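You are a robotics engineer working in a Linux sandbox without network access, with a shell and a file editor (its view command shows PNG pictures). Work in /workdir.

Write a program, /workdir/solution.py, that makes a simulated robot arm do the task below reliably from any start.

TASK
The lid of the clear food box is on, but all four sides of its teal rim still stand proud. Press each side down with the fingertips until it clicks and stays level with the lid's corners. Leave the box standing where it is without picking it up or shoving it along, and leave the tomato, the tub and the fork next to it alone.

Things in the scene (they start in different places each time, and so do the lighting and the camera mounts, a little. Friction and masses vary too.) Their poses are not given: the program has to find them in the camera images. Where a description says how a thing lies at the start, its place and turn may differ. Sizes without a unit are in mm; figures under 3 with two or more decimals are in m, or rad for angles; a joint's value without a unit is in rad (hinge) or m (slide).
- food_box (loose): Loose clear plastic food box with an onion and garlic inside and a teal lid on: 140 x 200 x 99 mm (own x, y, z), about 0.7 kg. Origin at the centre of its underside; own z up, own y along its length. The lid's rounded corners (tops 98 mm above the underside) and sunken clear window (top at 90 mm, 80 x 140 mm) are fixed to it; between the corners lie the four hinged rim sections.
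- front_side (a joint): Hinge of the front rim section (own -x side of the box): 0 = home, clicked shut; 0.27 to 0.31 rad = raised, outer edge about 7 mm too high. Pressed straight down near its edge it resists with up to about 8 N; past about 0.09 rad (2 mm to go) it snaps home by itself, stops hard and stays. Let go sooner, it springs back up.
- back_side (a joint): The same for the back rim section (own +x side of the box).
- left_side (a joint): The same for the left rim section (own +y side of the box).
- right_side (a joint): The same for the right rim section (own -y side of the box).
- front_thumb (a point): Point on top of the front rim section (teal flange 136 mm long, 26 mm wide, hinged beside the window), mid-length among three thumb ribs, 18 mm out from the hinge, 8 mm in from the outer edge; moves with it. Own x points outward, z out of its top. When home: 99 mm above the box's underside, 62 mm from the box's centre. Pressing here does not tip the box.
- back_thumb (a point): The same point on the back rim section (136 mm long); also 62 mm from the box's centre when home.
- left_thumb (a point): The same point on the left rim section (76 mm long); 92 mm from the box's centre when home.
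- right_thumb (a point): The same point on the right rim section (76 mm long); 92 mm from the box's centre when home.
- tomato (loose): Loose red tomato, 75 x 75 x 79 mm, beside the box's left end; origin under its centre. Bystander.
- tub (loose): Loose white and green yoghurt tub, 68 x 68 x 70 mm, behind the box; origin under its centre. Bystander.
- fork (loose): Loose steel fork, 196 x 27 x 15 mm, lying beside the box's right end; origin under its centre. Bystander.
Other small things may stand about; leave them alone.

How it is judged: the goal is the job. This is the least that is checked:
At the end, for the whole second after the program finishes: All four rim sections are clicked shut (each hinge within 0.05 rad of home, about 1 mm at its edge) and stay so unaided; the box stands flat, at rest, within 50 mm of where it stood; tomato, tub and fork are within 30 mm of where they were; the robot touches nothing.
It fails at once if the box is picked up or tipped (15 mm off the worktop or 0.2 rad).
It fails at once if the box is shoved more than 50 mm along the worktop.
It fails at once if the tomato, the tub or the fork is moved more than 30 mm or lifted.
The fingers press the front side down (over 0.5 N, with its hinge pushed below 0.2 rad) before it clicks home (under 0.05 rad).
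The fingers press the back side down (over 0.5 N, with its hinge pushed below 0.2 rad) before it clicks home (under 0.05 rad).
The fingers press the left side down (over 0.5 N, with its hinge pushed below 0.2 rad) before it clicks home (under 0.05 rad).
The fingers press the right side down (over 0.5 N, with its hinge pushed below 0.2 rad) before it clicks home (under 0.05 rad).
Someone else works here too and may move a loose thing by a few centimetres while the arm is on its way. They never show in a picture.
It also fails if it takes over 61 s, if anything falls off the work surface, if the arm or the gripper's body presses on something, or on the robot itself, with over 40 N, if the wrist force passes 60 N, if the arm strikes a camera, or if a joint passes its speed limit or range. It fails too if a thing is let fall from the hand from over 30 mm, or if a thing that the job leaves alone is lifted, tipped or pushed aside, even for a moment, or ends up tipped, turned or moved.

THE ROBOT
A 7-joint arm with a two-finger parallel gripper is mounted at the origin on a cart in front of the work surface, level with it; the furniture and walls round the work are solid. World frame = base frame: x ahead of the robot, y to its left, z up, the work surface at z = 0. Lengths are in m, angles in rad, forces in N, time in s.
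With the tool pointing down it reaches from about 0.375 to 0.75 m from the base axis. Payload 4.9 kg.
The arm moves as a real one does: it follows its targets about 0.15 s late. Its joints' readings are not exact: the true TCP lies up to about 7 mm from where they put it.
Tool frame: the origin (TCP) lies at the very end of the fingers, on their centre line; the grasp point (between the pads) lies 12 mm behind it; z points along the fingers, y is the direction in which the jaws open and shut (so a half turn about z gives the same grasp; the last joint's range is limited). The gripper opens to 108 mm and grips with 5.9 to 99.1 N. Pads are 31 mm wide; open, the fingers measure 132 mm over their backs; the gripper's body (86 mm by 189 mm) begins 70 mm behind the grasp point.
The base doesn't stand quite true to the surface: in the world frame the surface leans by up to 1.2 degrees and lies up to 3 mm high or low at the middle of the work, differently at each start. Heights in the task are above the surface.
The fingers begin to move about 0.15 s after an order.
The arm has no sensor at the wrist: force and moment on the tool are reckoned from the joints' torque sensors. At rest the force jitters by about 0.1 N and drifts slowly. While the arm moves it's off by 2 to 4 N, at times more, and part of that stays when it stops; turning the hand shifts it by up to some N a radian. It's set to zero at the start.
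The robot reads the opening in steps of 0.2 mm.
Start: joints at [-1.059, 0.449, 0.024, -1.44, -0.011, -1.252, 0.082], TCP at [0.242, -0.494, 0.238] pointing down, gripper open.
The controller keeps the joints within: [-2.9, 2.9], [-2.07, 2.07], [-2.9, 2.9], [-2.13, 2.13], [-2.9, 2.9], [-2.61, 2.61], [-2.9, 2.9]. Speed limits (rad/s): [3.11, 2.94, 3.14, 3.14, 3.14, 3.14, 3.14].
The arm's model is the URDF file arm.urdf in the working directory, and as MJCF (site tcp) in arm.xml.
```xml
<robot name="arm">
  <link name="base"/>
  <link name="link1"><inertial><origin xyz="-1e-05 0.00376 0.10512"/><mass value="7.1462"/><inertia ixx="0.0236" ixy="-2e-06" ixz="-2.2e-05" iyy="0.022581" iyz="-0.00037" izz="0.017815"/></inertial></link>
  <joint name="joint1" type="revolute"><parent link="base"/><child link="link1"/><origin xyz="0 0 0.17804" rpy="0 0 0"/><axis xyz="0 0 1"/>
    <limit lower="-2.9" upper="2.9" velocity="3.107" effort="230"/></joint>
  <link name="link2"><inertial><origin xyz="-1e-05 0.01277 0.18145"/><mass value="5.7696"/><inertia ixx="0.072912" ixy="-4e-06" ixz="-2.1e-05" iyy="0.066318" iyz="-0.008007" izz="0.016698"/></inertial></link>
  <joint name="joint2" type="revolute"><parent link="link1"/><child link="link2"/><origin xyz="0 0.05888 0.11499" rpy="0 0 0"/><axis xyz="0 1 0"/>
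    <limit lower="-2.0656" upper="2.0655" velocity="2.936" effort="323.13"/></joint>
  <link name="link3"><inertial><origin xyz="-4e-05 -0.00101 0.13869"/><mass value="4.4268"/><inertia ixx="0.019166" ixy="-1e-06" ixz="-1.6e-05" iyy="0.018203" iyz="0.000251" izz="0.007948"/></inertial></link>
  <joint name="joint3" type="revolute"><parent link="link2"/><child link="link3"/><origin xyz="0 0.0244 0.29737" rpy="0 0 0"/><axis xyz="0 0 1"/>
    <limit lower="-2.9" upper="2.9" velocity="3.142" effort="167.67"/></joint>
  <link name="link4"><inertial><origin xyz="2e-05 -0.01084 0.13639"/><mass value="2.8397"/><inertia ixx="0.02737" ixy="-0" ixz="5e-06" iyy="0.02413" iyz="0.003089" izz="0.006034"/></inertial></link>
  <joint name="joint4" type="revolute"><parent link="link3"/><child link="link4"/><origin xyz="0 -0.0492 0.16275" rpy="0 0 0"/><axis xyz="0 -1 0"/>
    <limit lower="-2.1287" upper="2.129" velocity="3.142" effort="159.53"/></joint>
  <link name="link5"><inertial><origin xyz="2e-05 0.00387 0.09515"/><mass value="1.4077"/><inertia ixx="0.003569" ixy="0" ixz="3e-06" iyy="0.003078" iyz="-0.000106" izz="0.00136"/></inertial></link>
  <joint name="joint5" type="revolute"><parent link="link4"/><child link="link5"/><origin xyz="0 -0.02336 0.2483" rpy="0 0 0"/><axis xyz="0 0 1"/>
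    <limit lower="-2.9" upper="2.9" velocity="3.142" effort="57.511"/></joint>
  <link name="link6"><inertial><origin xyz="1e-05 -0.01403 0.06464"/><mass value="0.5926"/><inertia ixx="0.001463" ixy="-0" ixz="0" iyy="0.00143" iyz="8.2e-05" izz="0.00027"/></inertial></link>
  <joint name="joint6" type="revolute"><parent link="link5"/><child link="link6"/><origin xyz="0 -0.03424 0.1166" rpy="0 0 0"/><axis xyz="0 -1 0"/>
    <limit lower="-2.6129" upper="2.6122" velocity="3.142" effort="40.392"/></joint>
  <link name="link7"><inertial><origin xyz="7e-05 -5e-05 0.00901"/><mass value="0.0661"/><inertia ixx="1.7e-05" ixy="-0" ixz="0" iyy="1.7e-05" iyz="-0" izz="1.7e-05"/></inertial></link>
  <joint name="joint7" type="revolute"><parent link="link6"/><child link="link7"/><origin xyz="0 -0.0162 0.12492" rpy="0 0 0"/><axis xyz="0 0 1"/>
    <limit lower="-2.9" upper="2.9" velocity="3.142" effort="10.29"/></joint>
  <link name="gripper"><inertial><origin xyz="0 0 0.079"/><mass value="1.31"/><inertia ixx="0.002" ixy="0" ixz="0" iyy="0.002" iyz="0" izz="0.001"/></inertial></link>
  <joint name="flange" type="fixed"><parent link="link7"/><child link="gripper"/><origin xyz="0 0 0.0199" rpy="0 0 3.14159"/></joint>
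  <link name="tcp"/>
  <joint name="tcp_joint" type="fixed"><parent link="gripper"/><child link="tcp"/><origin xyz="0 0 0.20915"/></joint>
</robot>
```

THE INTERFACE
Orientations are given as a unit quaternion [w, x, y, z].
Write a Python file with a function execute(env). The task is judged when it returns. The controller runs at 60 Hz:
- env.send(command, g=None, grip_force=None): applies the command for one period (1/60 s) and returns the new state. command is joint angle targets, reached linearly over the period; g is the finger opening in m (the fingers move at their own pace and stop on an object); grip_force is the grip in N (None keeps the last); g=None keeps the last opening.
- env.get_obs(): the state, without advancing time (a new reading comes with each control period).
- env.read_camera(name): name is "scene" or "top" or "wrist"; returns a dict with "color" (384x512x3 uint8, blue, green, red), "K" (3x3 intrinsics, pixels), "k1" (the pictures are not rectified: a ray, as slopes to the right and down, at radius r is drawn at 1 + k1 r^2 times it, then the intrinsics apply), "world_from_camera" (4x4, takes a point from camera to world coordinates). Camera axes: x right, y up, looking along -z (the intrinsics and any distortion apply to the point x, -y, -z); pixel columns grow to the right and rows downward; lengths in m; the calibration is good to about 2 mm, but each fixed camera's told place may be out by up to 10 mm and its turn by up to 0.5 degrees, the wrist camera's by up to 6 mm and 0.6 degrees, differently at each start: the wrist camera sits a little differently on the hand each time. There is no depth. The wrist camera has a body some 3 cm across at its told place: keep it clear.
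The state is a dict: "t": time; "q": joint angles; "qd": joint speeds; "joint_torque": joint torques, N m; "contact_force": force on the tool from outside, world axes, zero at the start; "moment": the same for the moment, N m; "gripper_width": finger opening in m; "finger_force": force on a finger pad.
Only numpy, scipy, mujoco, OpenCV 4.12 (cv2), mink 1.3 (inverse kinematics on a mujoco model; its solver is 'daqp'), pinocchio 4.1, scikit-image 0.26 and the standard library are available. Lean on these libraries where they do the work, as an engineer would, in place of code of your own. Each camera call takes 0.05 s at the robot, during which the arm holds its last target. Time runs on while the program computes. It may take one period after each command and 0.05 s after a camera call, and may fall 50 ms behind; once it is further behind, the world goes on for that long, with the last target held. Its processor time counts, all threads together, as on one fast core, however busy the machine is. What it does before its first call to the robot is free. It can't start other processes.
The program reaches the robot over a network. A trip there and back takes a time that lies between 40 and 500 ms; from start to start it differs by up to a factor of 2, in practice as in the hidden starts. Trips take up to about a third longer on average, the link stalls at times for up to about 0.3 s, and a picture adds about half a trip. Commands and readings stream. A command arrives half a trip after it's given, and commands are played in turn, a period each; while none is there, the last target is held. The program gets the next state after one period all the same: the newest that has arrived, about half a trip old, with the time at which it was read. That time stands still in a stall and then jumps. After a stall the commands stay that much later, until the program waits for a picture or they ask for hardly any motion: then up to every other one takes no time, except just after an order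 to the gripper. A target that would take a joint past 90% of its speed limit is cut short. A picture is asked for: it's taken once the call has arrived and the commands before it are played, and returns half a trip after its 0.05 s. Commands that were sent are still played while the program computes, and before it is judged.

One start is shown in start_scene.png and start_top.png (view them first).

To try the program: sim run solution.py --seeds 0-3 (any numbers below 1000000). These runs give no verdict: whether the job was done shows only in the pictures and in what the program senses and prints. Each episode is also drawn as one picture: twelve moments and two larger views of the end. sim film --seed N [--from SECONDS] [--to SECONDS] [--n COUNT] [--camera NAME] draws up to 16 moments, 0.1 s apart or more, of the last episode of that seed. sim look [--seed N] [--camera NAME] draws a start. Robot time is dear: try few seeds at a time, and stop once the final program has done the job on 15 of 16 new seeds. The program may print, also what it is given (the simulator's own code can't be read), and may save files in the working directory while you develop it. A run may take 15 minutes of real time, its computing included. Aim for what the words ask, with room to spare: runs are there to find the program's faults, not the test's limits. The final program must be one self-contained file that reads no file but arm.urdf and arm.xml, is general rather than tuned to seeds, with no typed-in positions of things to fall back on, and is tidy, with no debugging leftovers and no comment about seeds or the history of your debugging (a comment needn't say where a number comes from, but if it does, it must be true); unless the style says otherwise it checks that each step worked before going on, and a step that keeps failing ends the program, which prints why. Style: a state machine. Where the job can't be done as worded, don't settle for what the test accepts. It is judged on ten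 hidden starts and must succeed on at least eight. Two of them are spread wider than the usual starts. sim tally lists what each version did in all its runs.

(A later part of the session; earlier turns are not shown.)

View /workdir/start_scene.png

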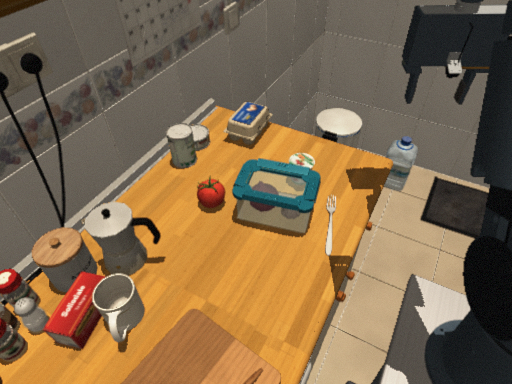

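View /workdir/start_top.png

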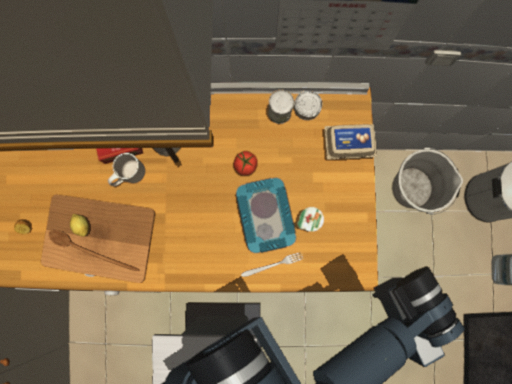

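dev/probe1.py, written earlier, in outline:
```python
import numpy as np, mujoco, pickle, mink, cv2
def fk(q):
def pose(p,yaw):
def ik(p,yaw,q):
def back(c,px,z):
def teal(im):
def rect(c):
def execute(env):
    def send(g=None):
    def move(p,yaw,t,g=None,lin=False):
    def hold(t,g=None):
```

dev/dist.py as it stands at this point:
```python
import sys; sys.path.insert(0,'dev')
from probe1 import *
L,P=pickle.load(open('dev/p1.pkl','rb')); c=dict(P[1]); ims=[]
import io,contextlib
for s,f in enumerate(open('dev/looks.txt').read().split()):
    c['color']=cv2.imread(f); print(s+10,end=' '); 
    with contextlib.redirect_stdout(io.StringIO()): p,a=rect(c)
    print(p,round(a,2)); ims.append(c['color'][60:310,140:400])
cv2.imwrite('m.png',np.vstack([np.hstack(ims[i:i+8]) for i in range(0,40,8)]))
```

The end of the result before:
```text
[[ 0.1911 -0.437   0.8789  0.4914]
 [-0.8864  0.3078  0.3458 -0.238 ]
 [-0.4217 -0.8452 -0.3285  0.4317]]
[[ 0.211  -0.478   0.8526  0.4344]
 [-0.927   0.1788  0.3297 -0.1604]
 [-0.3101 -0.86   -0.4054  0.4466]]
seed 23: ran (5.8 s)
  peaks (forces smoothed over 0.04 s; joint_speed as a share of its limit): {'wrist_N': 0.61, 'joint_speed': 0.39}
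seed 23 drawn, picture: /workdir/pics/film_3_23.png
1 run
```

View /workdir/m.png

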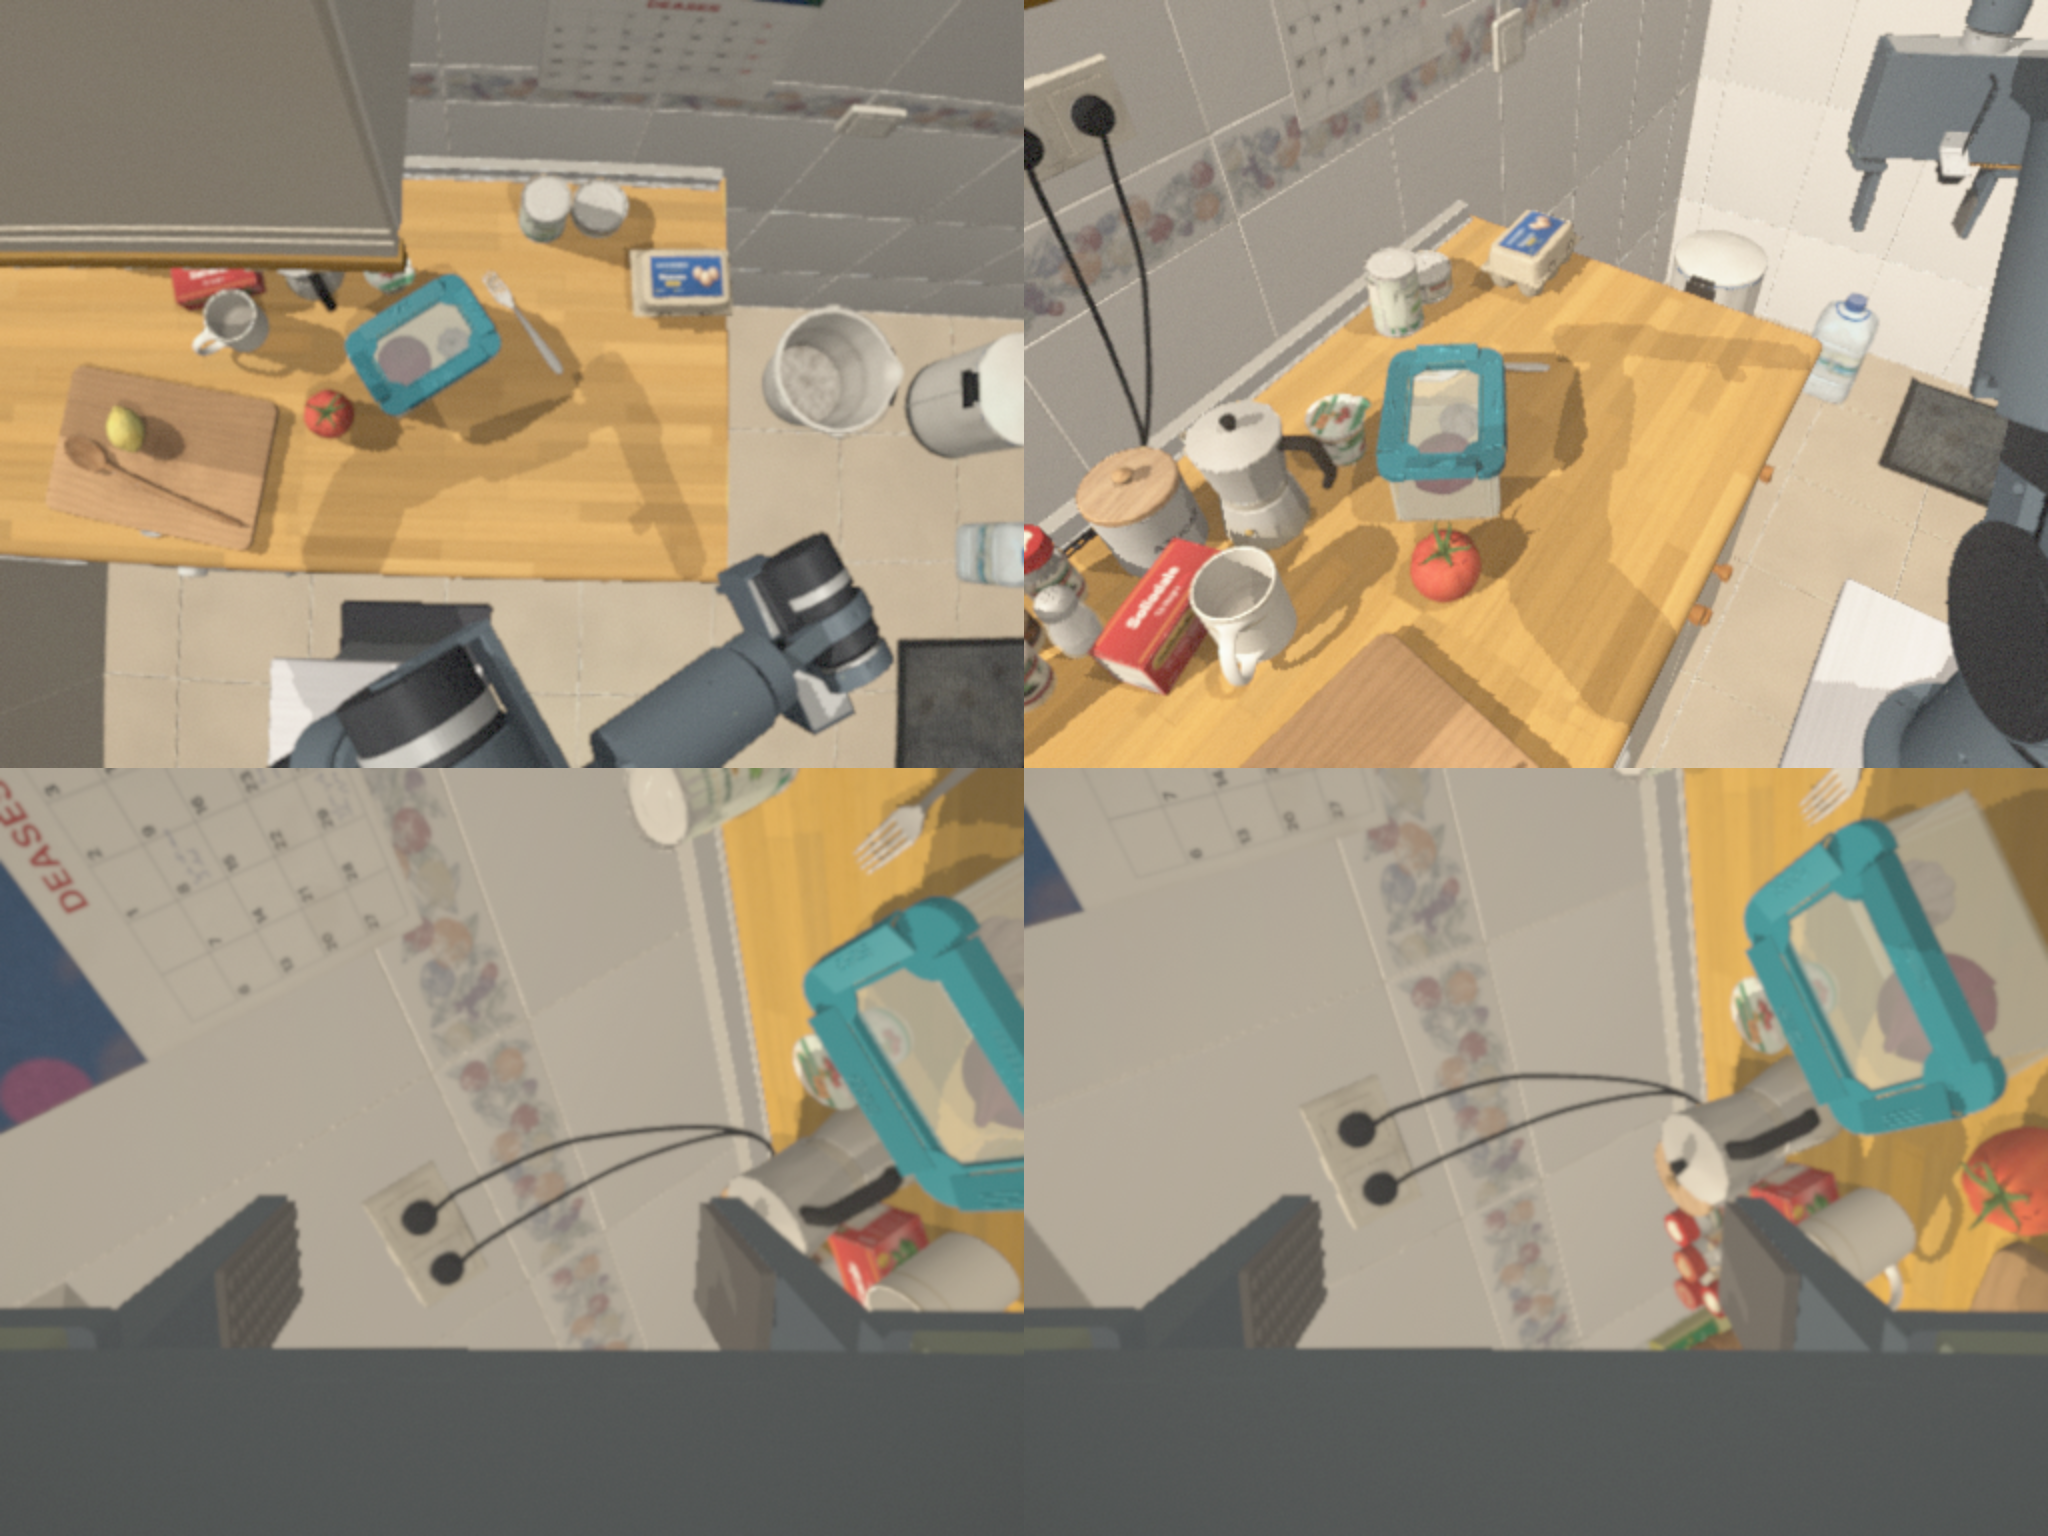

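```bash
cd /workdir; cat > dev/tri.py <<'E'
import sys; sys.path.insert(0,'dev')
from probe1 import *
P=pickle.load(open('dev/p2.pkl','rb'))
def ray(c,u,v):
    o=c['world_from_camera'][:3,3]; p=back(c,np.array([[u,v]]),o[2]-1)[0]-o; return o,p
def atx(c,u,v,x):
    o,r=ray(c,u,v); return o+r*(x-o[0])/r[0]
def tri(*rs):
    A=0;b=0
    for o,r in rs: r=r/np.linalg.norm(r); M=np.eye(3)-np.outer(r,r); A=A+M;b=b+M@o
    return np.linalg.solve(A,b)
print('socket',tri(ray(P[1],34,57),ray(P[2],210,225),ray(P[3],166,181)))
print('back edge',back(P[0],np.array([[250,82.],[250,90]]),0.0))
for x in (.93,.96): print(atx(P[2],33,261,x),atx(P[3],0,236,x),atx(P[3],33,270,x))
for z in (.45,.5,.55,.6,.65): print(z,back(P[0],np.array([[203,133.],[10,133]]),z).ravel(),back(P[1],np.array([[10,0.]]),z))
print('moka knob',tri(ray(P[1],102,211),ray(P[3],328,199)))
print('moka handle',tri(ray(P[1],143,221),ray(P[3],355,192)))
rect(P[0])
E
python3 dev/tri.py
```

```text
socket [0.9035 0.0387 0.4169]
back edge [[ 0.9381 -0.1761  0.    ]
 [ 0.9105 -0.1767  0.    ]]
[ 0.93   -0.0603  0.6936] [0.93   0.0285 0.6984] [0.93   0.1159 0.6895]
[ 0.96   -0.0447  0.7054] [0.96   0.0434 0.7077] [0.96   0.1348 0.6985]
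0.45 [ 0.6351 -0.0701  0.45    0.6316  0.3678  0.45  ] [[ 1.1022 -0.0659  0.45  ]]
0.5 [ 0.6209 -0.0743  0.5     0.6175  0.3408  0.5   ] [[0.9408 0.0172 0.5   ]]
0.55 [ 0.6067 -0.0786  0.55    0.6035  0.3138  0.55  ] [[0.7795 0.1003 0.55  ]]
0.6 [ 0.5924 -0.0829  0.6     0.5894  0.2868  0.6   ] [[0.6181 0.1834 0.6   ]]
0.65 [ 0.5782 -0.0872  0.65    0.5754  0.2598  0.65  ] [[0.4568 0.2666 0.65  ]]
moka knob [0.7413 0.1213 0.1682]
moka handle [0.6775 0.0839 0.1484]
rect 621.269775390625 -67.16769409179688 139.85498046875 199.95021057128906 0.5901363241163018
```

```bash
cd /workdir; cat > solution.py <<'E'
"""Click the four rim sections of a food box's lid shut with the closed fingertips.

The top camera finds the lid. For each side the hand hovers over the rim, aims
with the wrist camera, presses down under force watch, lifts, and checks in a
new picture that the section lies flush with the corners. The hand stays low
over the worktop so that the wrist passes under wall cupboards.
"""
from collections import deque
from dataclasses import dataclass, field, replace
from enum import Enum, auto

import cv2
import mink
import mujoco
import numpy as np
from scipy.ndimage import map_coordinates
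from scipy.optimize import least_squares
from scipy.spatial.transform import Rotation

RATE = 60

# The lid, in the box's frame (m). Side i faces OUTWARD[i].
OUTWARD = np.array([[1.0, 0, 0], [-1, 0, 0], [0, 1, 0], [0, -1, 0]])
SIDE_NAMES = ("first long side", "second long side", "first short side", "second short side")
UP = np.array([0.0, 0.0, 1.0])
LID_HALF = np.array([0.070, 0.100])
WINDOW_HALF = np.array([0.040, 0.070])
WINDOW_FRAME_Z = (0.090, 0.094)
CORNER_RADIUS = 0.026
CORNER_Z = (0.082, 0.098)
FLANGE_WIDTH = 0.026
FLANGE_HALF_LENGTH = (0.068, 0.068, 0.038, 0.038)
FLANGE_LIP_Z = (0.082, 0.098)
HINGE_Z = 0.096
THUMB_Z = 0.099
RAISED_ANGLE = 0.29
PRESS_FROM_HINGE = 0.016    # keeps the whole width of the fingertips on the flange

# The closed fingers as the wrist camera sees them, in the tool frame (m).
FINGER_FACE_X = 0.012
HAND_OUTLINE = np.array([(0.021, 0.020, 0.0), (0.021, 0.026, -0.07), (0.021, 0.15, -0.07),
                         (-0.1, 0.15, -0.07), (-0.1, -0.15, -0.07), (0.021, -0.15, -0.07),
                         (0.021, -0.026, -0.07), (0.021, -0.020, 0.0)])

# Heights of the fingertips over the thumb point of a shut side (m).
HOVER_HEIGHT = 0.032
PRESS_START_HEIGHT = 0.019
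PRESS_END_HEIGHT = -0.010

# The staging point, between the base and the box (m).
STAGING_RADIUS = 0.43
STAGING_Z = 0.19

# Pressing. The arm acts as a spring of some 10 N/mm, so limiting how far the
# target leads the last reading bounds the force even when readings come late.
PRESS_SPEED = 0.005
SEAT_SPEED = 0.0025
CREEP_SPEED = 0.001
MAX_LEAD = 0.0018
TOUCH_FORCE = 3.5
SEAT_FORCE = 7.0
FIRM_FORCE = 17.0
CLICK_TRAVEL = 0.0025

AIM_TOLERANCE = 0.0015
SHUT_ANGLE = 0.12
MAX_FINDS = 4
MAX_AIMS = 6
MAX_PRESSES = 3
TIME_LIMIT = 55.0


class Failure(Exception):
    """A step cannot be completed; the message says why."""


def wrap_half_turn(angle, around):
    """The angle equal to `angle` up to half turns that is nearest to `around`."""
    return around + (angle - around + np.pi / 2) % np.pi - np.pi / 2


def transform(matrix, points):
    return points @ matrix[:3, :3].T + matrix[:3, 3]


# ---------------------------------------------------------------- the lid model

@dataclass
class Lid:
    origin: np.ndarray
    yaw: float
    tilt: np.ndarray = field(default_factory=lambda: np.zeros(2))
    hinges: np.ndarray = field(default_factory=lambda: np.full(4, RAISED_ANGLE / 2))
    edge_counts: np.ndarray = field(default_factory=lambda: np.zeros(4, int))

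    def to_world(self, points):
        return self.origin + Rotation.from_euler("zxy", [self.yaw, *self.tilt]).apply(points)

    def press_point(self, side):
        hinge = np.abs(OUTWARD[side, :2]) @ LID_HALF - FLANGE_WIDTH
        return self.to_world(OUTWARD[side] * (hinge + PRESS_FROM_HINGE) + THUMB_Z * UP)

    def rim_heading(self, side):
        return self.yaw + np.pi / 2 * abs(OUTWARD[side, 0])


class Outline:
    """Samples along the teal rim's outer and inner borders.

    Each has a lower and an upper point (the picture shows whichever sticks out
    further), a normal pointing away from the teal, and its side (-1 if fixed).
    """

    def __init__(self):
        samples = []
        for side, out in enumerate(OUTWARD):
            along = np.cross(UP, out)
            reach = FLANGE_HALF_LENGTH[side] - 0.004
            for s in np.arange(-reach, reach, 0.003):
                samples.append((out * [*LID_HALF, 0] + s * along, FLANGE_LIP_Z, out, side))
            reach -= 0.014
            for s in np.arange(-reach, reach, 0.004):
                samples.append((out * [*WINDOW_HALF, 0] + s * along, WINDOW_FRAME_Z, -out, -1))
        for signs in np.array([[1, 1, 0], [1, -1, 0], [-1, 1, 0], [-1, -1, 0]]):
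            centre = signs * [*(LID_HALF - CORNER_RADIUS), 0]
            for angle in np.linspace(0, np.pi / 2, 20):
                normal = signs * [np.cos(angle), np.sin(angle), 0]
                samples.append((centre + CORNER_RADIUS * normal, CORNER_Z, normal, -1))
        places, heights, self.normals, self.sides = map(np.array, zip(*samples))
        self.points = places + heights.T[:, :, None] * UP
        self.pivots = places - FLANGE_WIDTH * self.normals + HINGE_Z * UP

    def in_world(self, lid):
        angles = np.append(lid.hinges, 0.0)[self.sides]
        turns = Rotation.from_rotvec(np.cross(self.normals, UP) * angles[:, None])
        return [lid.to_world(self.pivots + turns.apply(p - self.pivots)) for p in self.points]


# ---------------------------------------------------------------------- vision

def is_teal(bgr):
    blue, green, red = np.moveaxis(bgr.astype(np.float32), -1, 0)
    return ((blue - red > 0.3 * blue + 3) & (green - red > 0.28 * green + 3)
            & (np.abs(blue - green) < 0.28 * np.maximum(blue, green)))


class Picture:
    def __init__(self, shot):
        self.color = shot["color"]
        self.intrinsics = np.array(shot["K"])
        self.k1 = shot["k1"]
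        self.pose = np.array(shot["world_from_camera"])
        self.clear = np.ones(self.color.shape[:2], np.uint8)

    def project(self, points):
        local = (points - self.pose[:3, 3]) @ self.pose[:3, :3]
        slopes = local[..., :2] * [1, -1] / -local[..., 2:]
        radius2 = np.minimum((slopes ** 2).sum(-1, keepdims=True), 1.0)
        focal, centre = self.intrinsics.diagonal()[:2], self.intrinsics[:2, 2]
        return slopes * (1 + self.k1 * radius2) * focal + centre

    def colors_at(self, pixels):
        where = [pixels[..., 1], pixels[..., 0]]
        return np.stack([map_coordinates(self.color[..., c], where, float, order=1)
                         for c in range(3)], -1)

    def clear_at(self, pixels):
        return map_coordinates(self.clear, [pixels[..., 1], pixels[..., 0]], order=0) > 0

    def mask_hand(self, tool):
        outline = self.project(transform(tool, HAND_OUTLINE))
        cv2.fillPoly(self.clear, [outline.astype(np.int32)], 0)


def finger_offset(picture, tool):
    """How far along the tool's y axis the closed fingers appear from where they are.

    This is the wrist camera's sideways mounting error. None if they don't stand out.
    """
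    ys = np.arange(-0.028, 0.028, 0.0002)
    middles = []
    for z in np.linspace(-0.045, -0.025, 11):
        line = np.column_stack([np.full_like(ys, FINGER_FACE_X), ys, np.full_like(ys, z)])
        colors = picture.colors_at(picture.project(transform(tool, line)))
        brightest = colors.max(1)
        finger = (brightest < 100) & (np.ptp(colors, axis=1) < 0.25 * brightest + 4)
        span = ys[finger]
        if len(span) and 0.018 < np.ptp(span) < 0.032 and len(span) * 0.0002 > 0.8 * np.ptp(span):
            middles.append((span[0] + span[-1]) / 2)
    return float(np.median(middles)) if len(middles) >= 5 else None


def match_lid(picture, centre, reach, yaws, cell):
    """Best match of the teal rim in a plan view of the picture, within `reach` of `centre`.

    Returns the lid and the share of its rim that was matched.
    """
    half = int(np.ceil((np.hypot(*LID_HALF) + 0.01) / cell))
    cells = int(np.ceil(reach / cell))
    steps = np.arange(-cells - half, cells + half + 1) * cell
    xs, ys = np.meshgrid(centre[0] + steps, centre[1] + steps)
    pixels = picture.project(np.dstack([xs, ys, np.full_like(xs, centre[2] + HINGE_Z)]))
    pixels = pixels.astype(np.float32)
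    teal = is_teal(cv2.remap(picture.color, pixels, None, cv2.INTER_LINEAR))
    clear = cv2.remap(picture.clear, pixels, None, cv2.INTER_NEAREST)

    xs, ys = np.meshgrid(*[np.arange(-half, half + 1) * cell] * 2)
    plan = np.where(teal, 1.0, -0.5 * clear).astype(np.float32)
    best = (-np.inf, None)
    for yaw in yaws:
        c, s = np.cos(yaw), np.sin(yaw)
        local = np.abs(np.dstack([c * xs + s * ys, c * ys - s * xs]))
        corner = np.maximum(local - LID_HALF + CORNER_RADIUS, 0)
        inside = np.linalg.norm(corner, axis=-1) < CORNER_RADIUS
        rim = (inside & (local > WINDOW_HALF).any(-1)).astype(np.float32)
        scores = cv2.matchTemplate(plan, rim, cv2.TM_CCORR) / rim.sum()
        _, score, _, place = cv2.minMaxLoc(scores)
        if score > best[0]:
            best = (score, Lid(centre + np.append(np.array(place) - cells, 0) * cell, yaw))
    return best[1], best[0]


def find_borders(picture, pixels, normals, reach):
    """Distance (px) along each normal to where the teal ends, and whether it was found."""
    step, margin = 0.5, 6
    count = int(reach / step) + margin
    offsets = np.arange(-count, count + 1) * step
    places = pixels[:, None] + offsets[:, None] * normals[:, None]
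    colors = picture.colors_at(places)
    clear = picture.clear_at(places)
    teal = is_teal(colors) & clear
    runs = np.lib.stride_tricks.sliding_window_view
    ends = (runs(teal, margin, axis=1)[:, :-margin].all(-1)
            & runs(~teal & clear, margin, axis=1)[:, margin:].all(-1))
    borders = offsets[margin - 1:-margin] + step / 2
    nearest = np.where(ends, np.abs(borders), np.inf).argmin(1)

    # Red in excess of the rim's own red-to-blue ratio is zero on lit and shaded
    # teal alike, so it tells how much of a blurred pixel is background.
    rows = np.arange(len(pixels))[:, None]
    blue, _, red = np.moveaxis(colors[rows, nearest[:, None] + np.arange(2 * margin)], -1, 0)
    excess = red - blue * red[:, :1] / np.maximum(blue[:, :1], 1)
    background = np.clip(excess / np.maximum(excess[:, -1:], 1), 0, 1)
    distances = borders[nearest] + (margin - background.sum(1)) * step
    return distances, ends.any(1) & (excess[:, -1] > 8)


def fit_lid(picture, lid, outline):
    """Refine the lid's pose and hinge angles on the rim's borders. None if they don't fit."""
    def unpack(v):
        return Lid(v[:3], v[3], v[4:6], v[6:])

    def extent(v, normals):
        ends = [picture.project(points) for points in outline.in_world(unpack(v))]
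        return np.max([(end * normals).sum(1) for end in ends], axis=0)

    def residuals(v, normals, seen, found):
        return np.concatenate([(extent(v, normals) - seen)[found], 0.5 * (v - start) / spread])

    start = np.concatenate([lid.origin, [lid.yaw], lid.tilt, lid.hinges])
    spread = np.array([0.02, 0.02, 0.004, 0.1, 0.006, 0.006, 0.3, 0.3, 0.3, 0.3])
    v = start
    for reach in (12, 6, 4):
        upper = outline.in_world(unpack(v))[1]
        pixels = picture.project(upper)
        outward = unpack(v).to_world(outline.normals) - v[:3]
        ahead = picture.project(upper + 0.001 * np.cross(UP, outward)) - pixels
        normals = ahead[:, ::-1] * [-1, 1] / np.linalg.norm(ahead, axis=1, keepdims=True)
        expected = extent(v, normals)
        pixels += (expected - (pixels * normals).sum(1))[:, None] * normals
        distances, found = find_borders(picture, pixels, normals, reach)
        if found.sum() < 40:
            return None
        result = least_squares(residuals, v, args=(normals, expected + distances, found),
                               loss="soft_l1", f_scale=0.5, x_scale=spread, ftol=1e-3, max_nfev=10)
        v = result.x
    good = np.abs(result.fun[:found.sum()]) < 1.2
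    if good.sum() < 0.6 * picture.clear_at(pixels).sum():
        return None
    counts = np.bincount(outline.sides[found][good] + 1, minlength=5)[1:]
    return replace(unpack(v), edge_counts=counts)


# ------------------------------------------------------------------------- arm

class Arm:
    """Moves the fingertips, pointing down, through positions and headings."""

    def __init__(self, env):
        model = mujoco.MjModel.from_xml_path("arm.xml")
        model.jnt_range[:] += [0.04, -0.04]
        model.jnt_range[3, 1] = -0.35   # the elbow never straightens
        self.configuration = mink.Configuration(model)
        self.limits = [mink.ConfigurationLimit(model)]
        self.reach = mink.FrameTask("tcp", "site", position_cost=1.0, orientation_cost=0.05)
        self.posture = mink.PostureTask(model, cost=[0, 0, 0.02, 0, 0, 0, 0])
        self.env = env
        self.state = env.get_obs()
        self.joints = np.array(self.state["q"])
        self.posture.set_target(self.joints)
        tool = self.tool()
        self.target = tool[:3, 3]
        self.heading = np.arctan2(tool[1, 0], tool[0, 0])

    def tool(self):
        """The tool's pose by the latest joint readings."""
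        self.configuration.update(np.array(self.state["q"]))
        return self.configuration.get_transform_frame_to_world("tcp", "site").as_matrix()

    def step(self, target, heading):
        rotation = mink.SO3.from_z_radians(heading) @ mink.SO3.from_x_radians(np.pi)
        self.reach.set_target(mink.SE3.from_rotation_and_translation(rotation, target))
        self.configuration.update(self.joints)
        change = mink.solve_ik(self.configuration, [self.reach, self.posture], 1.0, "daqp",
                               damping=1e-6, limits=self.limits)
        self.joints = self.joints + change
        self.target, self.heading = target, heading
        self.state = self.env.send(self.joints, g=0.0)

    def move(self, target, heading=None):
        """A smooth straight move, ending when the arm has arrived."""
        start, start_heading = self.target, self.heading
        turn = 0.0 if heading is None else heading - start_heading
        distance = np.linalg.norm(target - start)
        duration = max(0.3, 2.8 * np.sqrt(distance), 1.2 * np.sqrt(abs(turn)), abs(turn))
        for u in np.linspace(0, 1, int(duration * RATE) + 1)[1:]:
            s = u ** 3 * (10 - 15 * u + 6 * u * u)
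            self.step(start + s * (target - start), start_heading + s * turn)
        for _ in range(2 * RATE):
            self.step(self.target, self.heading)
            error = np.linalg.norm(self.tool()[:3, 3] - target)
            if error < 0.001 and np.abs(self.state["qd"]).max() < 0.015:
                return
        if error > 0.004:
            raise Failure(f"the hand stays {error * 1000:.0f} mm short of where it was sent")

    def press(self, floor):
        """Push down to a hard stop, no lower than `floor`. Returns (clicked, stopped)."""
        free, recent = [], deque(maxlen=3)
        first_z = self.tool()[2, 3]
        touch_z, peak, clicked = None, 0.0, False
        while self.target[2] > floor:
            z = self.tool()[2, 3]
            recent.append(self.state["contact_force"][2])
            if first_z - z < 0.002 or not free:
                free.append(recent[-1])
            force = np.median(recent) - np.median(free)
            if force > (SEAT_FORCE if clicked else FIRM_FORCE):
                return clicked, True
            peak = max(peak, force)
            if touch_z is None and force > TOUCH_FORCE:
                touch_z = z
            if touch_z is not None and touch_z - z > CLICK_TRAVEL and force < 0.35 * peak:
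                clicked = True
            speed = SEAT_SPEED if clicked else PRESS_SPEED
            if z - self.target[2] > MAX_LEAD:
                speed = CREEP_SPEED
            self.step(self.target - UP * speed / RATE, self.heading)
        return clicked, False


# --------------------------------------------------------------- state machine

class State(Enum):
    FIND = auto()
    APPROACH = auto()
    AIM = auto()
    PRESS = auto()
    CHECK = auto()
    BACK_OFF = auto()
    LEAVE = auto()
    DONE = auto()


class Job:
    """Each state is a method that acts and returns the next state."""

    def __init__(self, env):
        self.outline = Outline()
        self.env = env
        self.arm = Arm(env)
        self.home = (self.arm.target, self.arm.heading)
        self.lid = None
        self.finger_offsets = []
        self.side = 0
        self.finds = self.aims = self.presses = 0
        self.clicked = self.stopped = False

    def run(self):
        handlers = {State.FIND: self.find, State.APPROACH: self.approach, State.AIM: self.aim,
                    State.PRESS: self.press, State.CHECK: self.check,
                    State.BACK_OFF: self.back_off, State.LEAVE: self.leave}
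        state = State.FIND
        try:
            while state is not State.DONE:
                if self.arm.state["t"] > TIME_LIMIT and state not in (State.CHECK, State.LEAVE):
                    raise Failure("time has run out")
                state = handlers[state]()
        except Failure as failure:
            print(f"Gave up in {state.name} with {self.side} of 4 sides shut: {failure}.")

    def find(self):
        """Find the lid anywhere within reach with the top camera."""
        self.finds += 1
        if self.finds > MAX_FINDS:
            raise Failure("the lid cannot be made out in the pictures")
        picture = Picture(self.env.read_camera("top"))
        yaws = np.arange(0, np.pi, 0.07)
        lid, share = match_lid(picture, np.zeros(3), 0.8, yaws, cell=0.006)
        if share < 0.45:
            return State.FIND
        if self.lid is not None:
            lid.yaw = wrap_half_turn(lid.yaw, self.lid.yaw)
        self.lid = lid
        return State.APPROACH

    def approach(self):
        """Swing round in front of the box while the fingers close."""
        self.arm.move(self.staging_point(), self.hover_pose()[1])
        if self.arm.state["gripper_width"] > 0.003:
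            raise Failure("the fingers did not close")
        return State.AIM

    def aim(self):
        """Hover over the side until a fresh picture shows the fingers on target."""
        self.aims += 1
        if self.aims > MAX_AIMS:
            raise Failure(f"the fingers cannot be lined up with the {SIDE_NAMES[self.side]}")
        self.arm.move(*self.hover_pose())
        if not self.look():
            return State.BACK_OFF
        target, heading = self.hover_pose()
        lined_up = (np.linalg.norm((target - self.arm.target)[:2]) < AIM_TOLERANCE
                    and abs(heading - self.arm.heading) < 0.04)
        return State.PRESS if lined_up else State.AIM

    def press(self):
        """Press the side down to its stop and lift off again."""
        self.presses += 1
        if self.presses > MAX_PRESSES:
            raise Failure(f"the {SIDE_NAMES[self.side]} does not stay shut")
        point = self.lid.press_point(self.side)
        self.arm.move(point + PRESS_START_HEIGHT * UP)
        self.clicked, self.stopped = self.arm.press(point[2] + PRESS_END_HEIGHT)
        self.arm.move(point + HOVER_HEIGHT * UP)
        self.aims = 0
        return State.CHECK

    def check(self):
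        """Go on if the side lies flush; if the picture can't tell, the click decides."""
        visible = self.look() and self.lid.edge_counts[self.side] >= 4
        angle = self.lid.hinges[self.side]
        shut = angle < SHUT_ANGLE if visible else self.clicked and self.stopped
        print(f"{SIDE_NAMES[self.side]}: click {'felt' if self.clicked else 'not felt'}, "
              f"stop {'felt' if self.stopped else 'not felt'}, "
              f"hinge {f'seen at {angle:.2f} rad' if visible else 'not seen'}: "
              f"{'shut' if shut else 'to be pressed again'}")
        if shut:
            self.side += 1
            self.presses = 0
        return State.LEAVE if self.side == len(OUTWARD) else State.AIM

    def back_off(self):
        """The wrist camera has lost the lid: clear the top camera's view."""
        self.arm.move(self.staging_point())
        self.arm.move(*self.home)
        return State.FIND

    def leave(self):
        self.arm.move(self.staging_point())
        print("All four sides are shut.")
        return State.DONE

    def look(self):
        """Update the lid from a wrist picture; False if it isn't recognised."""
        picture = Picture(self.env.read_camera("wrist"))
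        tool = self.arm.tool()
        offset = finger_offset(picture, tool)
        if offset is not None:
            self.finger_offsets.append(offset)
        if self.finger_offsets:
            picture.pose[:3, 3] -= np.median(self.finger_offsets) * tool[:3, 1]
        picture.mask_hand(tool)
        yaws = self.lid.yaw + np.linspace(-0.6, 0.6, 31)
        guess, share = match_lid(picture, self.lid.origin, 0.09, yaws, cell=0.003)
        lid = fit_lid(picture, guess, self.outline) if share > 0.15 else None
        if lid is not None:
            self.lid = lid
        return lid is not None

    def hover_pose(self):
        """Over the current side, pads along the rim, wrist camera away from the base."""
        point = self.lid.press_point(self.side)
        bearing = np.arctan2(self.lid.origin[1], self.lid.origin[0])
        preferred = bearing + np.clip(self.arm.heading - bearing, -0.4, 0.4)
        return point + HOVER_HEIGHT * UP, wrap_half_turn(self.lid.rim_heading(self.side), preferred)

    def staging_point(self):
        towards = self.lid.origin[:2] / np.linalg.norm(self.lid.origin[:2])
        return np.append(STAGING_RADIUS * towards, STAGING_Z)


def execute(env):
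    Job(env).run()
E
cat > dev/off.py <<'E'
import sys,time,pickle; sys.path.insert(0,'.')
import solution as S; from solution import *
np.set_printoptions(precision=4,suppress=True,linewidth=170)
L,P=pickle.load(open('dev/p1.pkl','rb'))
t=time.process_time(); lid,sh=match_lid(Picture(P[1]),np.zeros(3),0.8,np.arange(0,np.pi,.07),.006); print(lid.origin,lid.yaw,sh,time.process_time()-t)
O=Outline(); ims=[]
for c in P[2:11]:
    t=time.process_time(); p=Picture(c); fo=finger_offset(p,c['T']); p.mask_hand(c['T'])
    g,sh=match_lid(p,lid.origin,.09,lid.yaw+np.linspace(-.6,.6,31),.003); t1=time.process_time(); f=fit_lid(p,g,O)
    print(fo,g.origin,round(g.yaw,3),round(sh,2),round(t1-t,3),round(time.process_time()-t1,3)); print('   ',f and (f.origin,round(f.yaw,4),f.tilt,f.hinges,f.edge_counts))
    im=cv2.resize((c['color']*(0.6+0.4*p.clear[...,None])).astype(np.uint8),None,fx=2,fy=2)
    for pts,col in zip(O.in_world(f or g),[(0,0,255),(255,255,255)]):
        for u in p.project(pts): cv2.circle(im,tuple(np.round(u*2+.5).astype(int)),1,col,-1)
    ims.append(im[:600])
cv2.imwrite('m.png',np.vstack([np.hstack([ims[1],ims[2]]),np.hstack([ims[5],ims[8]])]))
E
python3 dev/off.py
```

View /workdir/m.png

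```text
[ 0.564 -0.282  0.   ] 0.28 0.9233333468437195 0.11289906299999997
None [ 0.561 -0.282  0.   ] 0.28 0.91 0.219 0.093
    (array([ 0.561 , -0.2799,  0.0066]), np.float64(0.2741), array([0.0008, 0.001 ]), array([0.0819, 0.2215, 0.2486, 0.2315]), array([16, 15, 23, 23]))
None [ 0.561 -0.282  0.   ] 0.28 0.91 0.22 0.086
    (array([ 0.561 , -0.2799,  0.0066]), np.float64(0.2743), array([0.0009, 0.001 ]), array([0.0816, 0.2218, 0.248 , 0.2319]), array([15, 15, 23, 23]))
0.002999999999999812 [ 0.561 -0.279  0.   ] 0.28 0.52 0.215 0.099
    (array([ 0.5616, -0.2754,  0.0075]), np.float64(0.2686), array([ 0.0485, -0.007 ]), array([0.246 , 0.145 , 0.1523, 0.145 ]), array([40,  0,  6,  0]))
None [ 0.561 -0.282  0.   ] 0.24 0.33 0.216 0.095
    (array([ 0.5622, -0.2799,  0.0128]), np.float64(0.2708), array([ 0.0157, -0.0019]), array([ 0.1642,  0.145 , -0.2877,  0.145 ]), array([31,  0,  4,  0]))
0.0033999999999998094 [ 0.564 -0.282  0.   ] 0.28 0.51 0.221 0.117
    (array([ 0.5619, -0.2767,  0.0075]), np.float64(0.2678), array([ 0.0475, -0.0063]), array([ 0.2476,  0.145 , -0.3012,  0.145 ]), array([40,  0,  7,  0]))
0.0008999999999998246 [ 0.564 -0.279  0.   ] 0.28 0.57 0.219 0.109
    (array([ 0.5697, -0.2771,  0.0065]), np.float64(0.2735), array([ 0.0066, -0.0656]), array([0.1659, 0.6374, 0.145 , 0.2464]), array([16, 26,  0, 22]))
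0.0030999999999998112 [ 0.561 -0.279  0.   ] 0.28 0.53 0.225 0.102
    (array([ 0.5626, -0.2783,  0.0032]), np.float64(0.269), array([ 0.001 , -0.0014]), array([0.0671, 0.6508, 0.145 , 0.2955]), array([14, 20,  0, 22]))
0.0007999999999998252 [ 0.561 -0.279  0.   ] 0.28 0.57 0.246 0.113
    (array([ 0.5628, -0.2783,  0.0031]), np.float64(0.269), array([ 0.0003, -0.0002]), array([0.0607, 0.5995, 0.145 , 0.282 ]), array([17, 27,  0, 23]))
None [ 0.561 -0.282  0.   ] 0.28 0.91 0.24 0.098
    (array([ 0.5602, -0.2817,  0.0057]), np.float64(0.2704), array([ 0.003 , -0.0012]), array([0.1473, 0.2239, 0.0243, 0.2461]), array([43, 15, 23, 23]))
```

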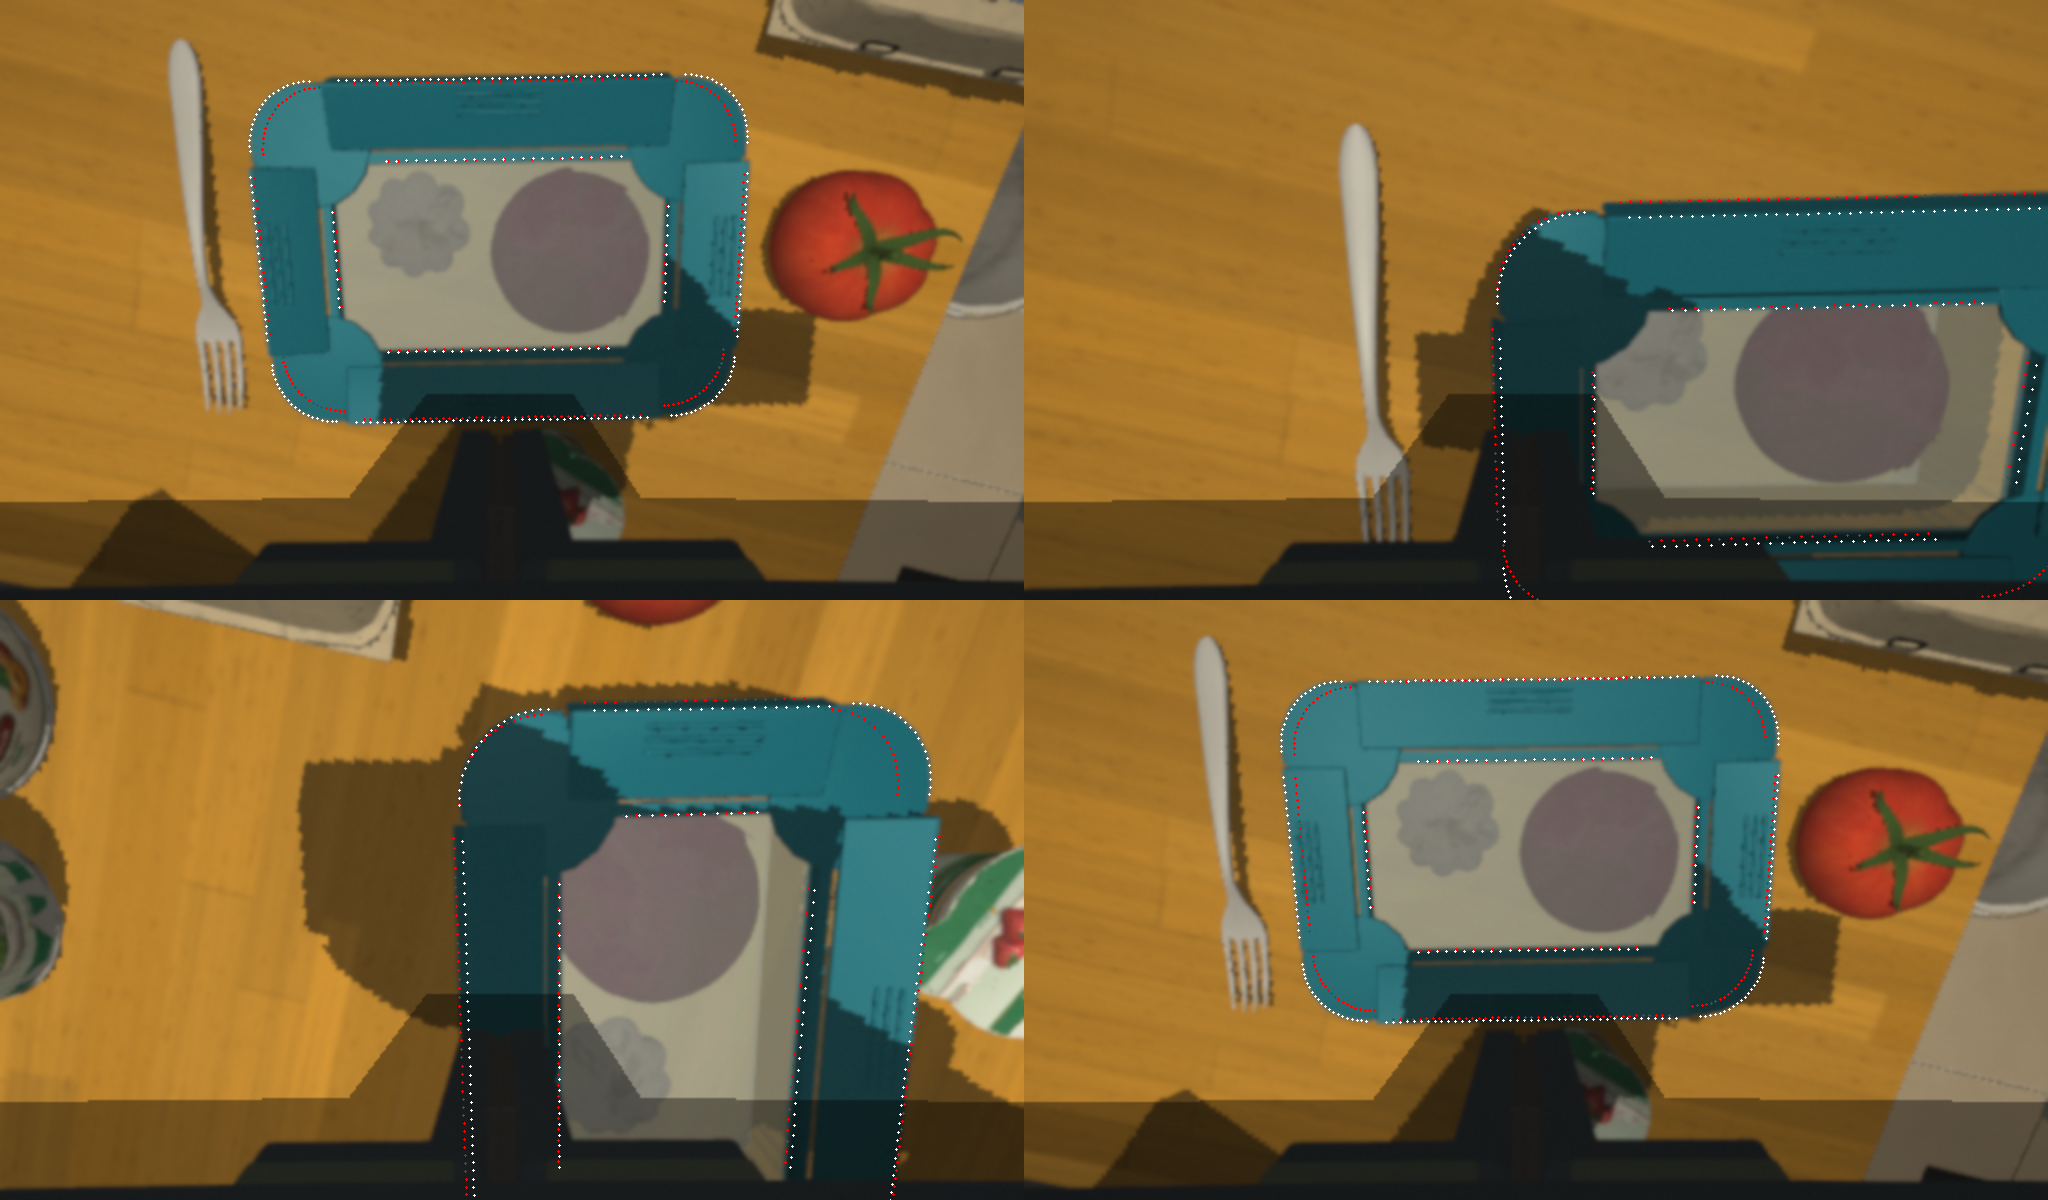

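```bash
cd /workdir; cat > dev/cal.py <<'E'
import sys,time,pickle; sys.path.insert(0,'.')
import solution as S; from solution import *
np.set_printoptions(precision=4,suppress=True,linewidth=170)
L,P=pickle.load(open('dev/p1.pkl','rb'))
r=.29
H={2:[r,r,r,r],3:[r,r,r,r],4:[r,r,r,r],5:[r,r,0,r],6:[r,r,0,r],7:[r,r,0,r],8:[0,r,0,r],9:[0,r,0,r],10:[0,r,0,r]}
names='R cz0 lip0 lip1 hz wx wy wz0 wz1 hx hy'.split()
g0=np.array([.026,.082,.082,.098,.096,.04,.07,.09,.094,.07,.1])
def setg(g):
    S.CORNER_RADIUS=g[0];S.CORNER_Z=(g[1],.098);S.FLANGE_LIP_Z=(g[2],g[3]);S.HINGE_Z=g[4];S.WINDOW_HALF=g[5:7];S.WINDOW_FRAME_Z=(g[7],g[8]);S.LID_HALF=g[9:11]
    return Outline()
n=len(g0)
v0=np.r_[g0,.561,-.28,.005,.272,0,0,np.zeros(6),np.zeros(4),np.zeros(27)]
sp=np.r_[.004,.005,.005,.001,.003,.002,.002,.005,.005,.0005,.0005,.01,.01,.01,.1,.02,.02,[.004]*3,[.006]*3,[.012]*4,[.0005]*27]
def setup(v,i):
    c=P[i]; p=Picture(c); D=np.eye(4); D[:3,3]=v[n+6:n+9]; D[:3,:3]=Rotation.from_rotvec(v[n+9:n+12]).as_matrix(); p.pose=p.pose@D
    h=np.array(H[i]); k=n+16+3*(i-2)
    return p,Lid(v[n:n+3]+v[k:k+3],v[n+3],v[n+4:n+6],h+(h>0)*v[n+12:n+16])
def ext(O,p,l,N): return np.max([(p.project(x)*N).sum(1) for x in O.in_world(l)],0)
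v=v0.copy()
for reach in (12,6,4,4):
    O=setg(v[:n]); D={}
    for i in H:
        p,l=setup(v,i); p.mask_hand(P[i]['T']); up=O.in_world(l)[1]; px=p.project(up); out=l.to_world(O.normals)-l.origin
        a=p.project(up+.001*np.cross(UP,out))-px; N=a[:,::-1]*[-1,1]/np.linalg.norm(a,axis=1,keepdims=True)
        e=ext(O,p,l,N); px+=(e-(px*N).sum(1))[:,None]*N; d,f=find_borders(p,px,N,reach); D[i]=(N,e+d,f)
    def res(v):
        O=setg(v[:n]); return np.concatenate([(ext(O,*setup(v,i),D[i][0])-D[i][1])[D[i][2]] for i in H]+[.3*(v-v0)/sp])
    R=least_squares(res,v,x_scale=sp,loss='soft_l1',f_scale=.5,max_nfev=15); v=R.x
    print(dict(zip(names,(v[:n]*1000).round(1))),'\n',v[n:n+16],np.std(R.fun),np.median(abs(R.fun)))
print(v[n+16:].reshape(-1,3))
O=setg(v[:n])
for i in H:
    e=ext(O,*setup(v,i),D[i][0])-D[i][1]; f=D[i][2]; win=(O.sides<0)&((O.normals*O.points[0]).sum(1)<0)
    print(i,[ (round(np.median(e[m&f]),2),round(np.std(e[m&f]),2)) if (m&f).any() else None for m in [O.sides==k for k in range(4)]+[win,(O.sides<0)&~win]])
for i in (3,4,7):
    p=Picture(P[i]); ys=np.arange(-.024,.0241,.002)
    for z in (-.025,-.045):
        print(i,z,p.project(transform(P[i]['T'],np.array([[.012,0,z]])))); print(p.colors_at(p.project(transform(P[i]['T'],np.c_[ys*0+.012,ys,ys*0+z]))).astype(int).T)
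E
python3 dev/cal.py | sed 's/np.float64//g'
```

```text
{'R': (23.9), 'cz0': (82.2), 'lip0': (86.8), 'lip1': (99.9), 'hz': (99.6), 'wx': (39.9), 'wy': (70.0), 'wz0': (90.4), 'wz1': (98.7), 'hx': (69.9), 'hy': (100.0)} 
 [ 0.5647 -0.28    0.0044  0.2651  0.0066 -0.0093 -0.0024  0.0033  0.0008 -0.0008 -0.0092 -0.0085 -0.0062  0.0095 -0.0053  0.0057] 0.2587366509375129 0.09076841518393053
{'R': (23.9), 'cz0': (82.7), 'lip0': (86.8), 'lip1': (99.8), 'hz': (99.5), 'wx': (39.8), 'wy': (69.9), 'wz0': (90.6), 'wz1': (98.7), 'hx': (69.9), 'hy': (100.0)} 
 [ 0.5648 -0.2801  0.0045  0.2664  0.0051 -0.0104 -0.0028  0.0029  0.0007  0.0002 -0.011  -0.0076 -0.004   0.0236 -0.0107 -0.0043] 0.1983445942920313 0.08881847648862617
{'R': (23.9), 'cz0': (82.8), 'lip0': (86.8), 'lip1': (99.8), 'hz': (99.5), 'wx': (39.8), 'wy': (69.9), 'wz0': (90.7), 'wz1': (98.7), 'hx': (69.9), 'hy': (100.0)} 
 [ 0.5648 -0.2801  0.0045  0.2663  0.0051 -0.0104 -0.0028  0.0029  0.0008  0.0002 -0.0109 -0.0077 -0.0039  0.0235 -0.011  -0.0037] 0.20096843123408992 0.0879467247698571
{'R': (23.9), 'cz0': (82.8), 'lip0': (86.8), 'lip1': (99.8), 'hz': (99.5), 'wx': (39.8), 'wy': (69.9), 'wz0': (90.7), 'wz1': (98.7), 'hx': (69.9), 'hy': (100.0)} 
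 [ 0.5648 -0.2801  0.0045  0.2663  0.0052 -0.0104 -0.0028  0.0029  0.0008  0.0002 -0.0109 -0.0077 -0.0039  0.0236 -0.011  -0.0037] 0.20115192576748783 0.08869228191340284
[[-0.     -0.     -0.0003]
 [-0.     -0.     -0.0003]
 [-0.      0.0012  0.0004]
 [ 0.0002  0.0001  0.0007]
 [ 0.0004 -0.0001  0.0004]
 [ 0.0006  0.0003 -0.0003]
 [-0.0003 -0.0001 -0.    ]
 [-0.0003 -0.0002 -0.0002]
 [-0.0005 -0.0017 -0.0002]]
2 [((-0.03), (0.13)), ((0.03), (0.15)), ((0.05), (0.03)), ((-0.02), (0.14)), ((0.0), (0.1)), ((0.0), (0.16))]
3 [((-0.01), (0.12)), ((0.07), (0.14)), ((0.04), (0.03)), ((-0.04), (0.12)), ((0.01), (0.1)), ((-0.01), (0.17))]
4 [((-0.05), (0.13)), None, ((0.08), (0.08)), None, ((-0.0), (0.11)), ((-0.01), (0.23))]
5 [((-0.07), (0.12)), None, ((0.07), (0.04)), None, ((-0.02), (0.12)), ((-0.08), (0.22))]
6 [((-0.02), (0.12)), None, ((0.07), (0.1)), None, ((-0.01), (0.09)), ((-0.02), (0.14))]
7 [((0.13), (0.09)), ((0.03), (0.41)), None, ((-0.03), (0.46)), ((0.05), (0.09)), ((-0.01), (0.2))]
8 [((0.19), (0.08)), ((0.03), (0.35)), None, ((-0.08), (0.51)), ((-0.04), (0.23)), ((-0.07), (0.26))]
9 [((0.08), (0.07)), ((-0.04), (0.44)), None, ((0.0), (0.43)), ((0.04), (0.12)), ((-0.01), (0.2))]
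10 [((-0.02), (0.08)), ((0.02), (0.2)), ((0.03), (0.06)), ((-0.05), (0.11)), ((-0.04), (0.09)), ((-0.0), (0.18))]
3 -0.025 [[249.241  229.2859]]
[[ 46  47  46  43  27  25  27  43  43  43  43  38  39  36  42  44  43  43  42  40  39  48  49  49  27]
 [129 130 129 122  67  66  64  41  41  41  41  40  42  40  41  42  41  42  46  58  58  71  65  67  62]
 [184 185 184 174  92  92  88  37  36  36  37  41  43  41  37  38  37  37  36  32  31  38  47  68  83]]
3 -0.045 [[248.6617 245.6036]]
[[ 45  44  33  27  27  26  32  43  43  43  43  39  39  36  41  43  43  43  43  36  30  71  78  54  41]
 [125 122  89  64  64  65  60  41  41  41  41  41  42  40  41  41  40  41  41  40  34  81  90  70  59]
 [176 173 125  89  89  90  78  37  36  36  36  40  44  42  37  36  36  36  36  64  65  82  86  53  33]]
4 -0.025 [[249.0976 229.2097]]
[[ 45  45  46  46  43  45  45  42  42  42  42  37  37  35  41  42  42  42  45  56  53 103 115 116 115]
 [125 125 126 126 122 126 126  42  40  40  39  39  40  39  40  40  40  40  43  61  50 122 140 140 138]
 [178 178 179 179 174 180 179  41  35  35  34  40  42  41  36  35  35  35  33  50  18 124 144 144 144]]
4 -0.045 [[248.5034 245.5077]]
[[ 69  43  44  46  45  46  45  42  42  41  42  38  37  36  40  41  42  41  42  53  76  90  90  90  90]
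 [101 118 122 125 126 127 111  40  39  39  40  39  40  39  39  39  39  39  40  49  89 112 111 110 111]
 [123 167 175 178 179 180 156  35  35  35  35  39  42  41  36  35  35  34  35  18  86 117 116 116 116]]
7 -0.025 [[249.2249 229.2481]]
[[ 48  51  52  52  52  51  52  47  47  47  47  41  41  40  46  48  47  47  51  61 126 124 124 122 125]
 [133 135 137 136 137 135 133  47  45  45  45  44  45  44  45  45  45  45  48  58 137 135 136 135 136]
 [188 190 193 190 191 189 187  44  40  40  41  45  47  45  41  40  40  39  37  26 138 137 138 136 139]]
7 -0.045 [[248.6437 245.5653]]
[[ 48  50  52  51  51  52  50  47  48  47  48  42  41  40  45  47  47  47  47 125 128 128 127 127 120]
 [134 133 137 136 136 136 117  44  45  45  46  44  46  44  43  45  45  45  44 134 140 140 138 139 131]
 [190 188 193 191 190 191 162  39  40  40  40  44  47  46  41  40  39  41  39 126 141 141 141 140 132]]
```

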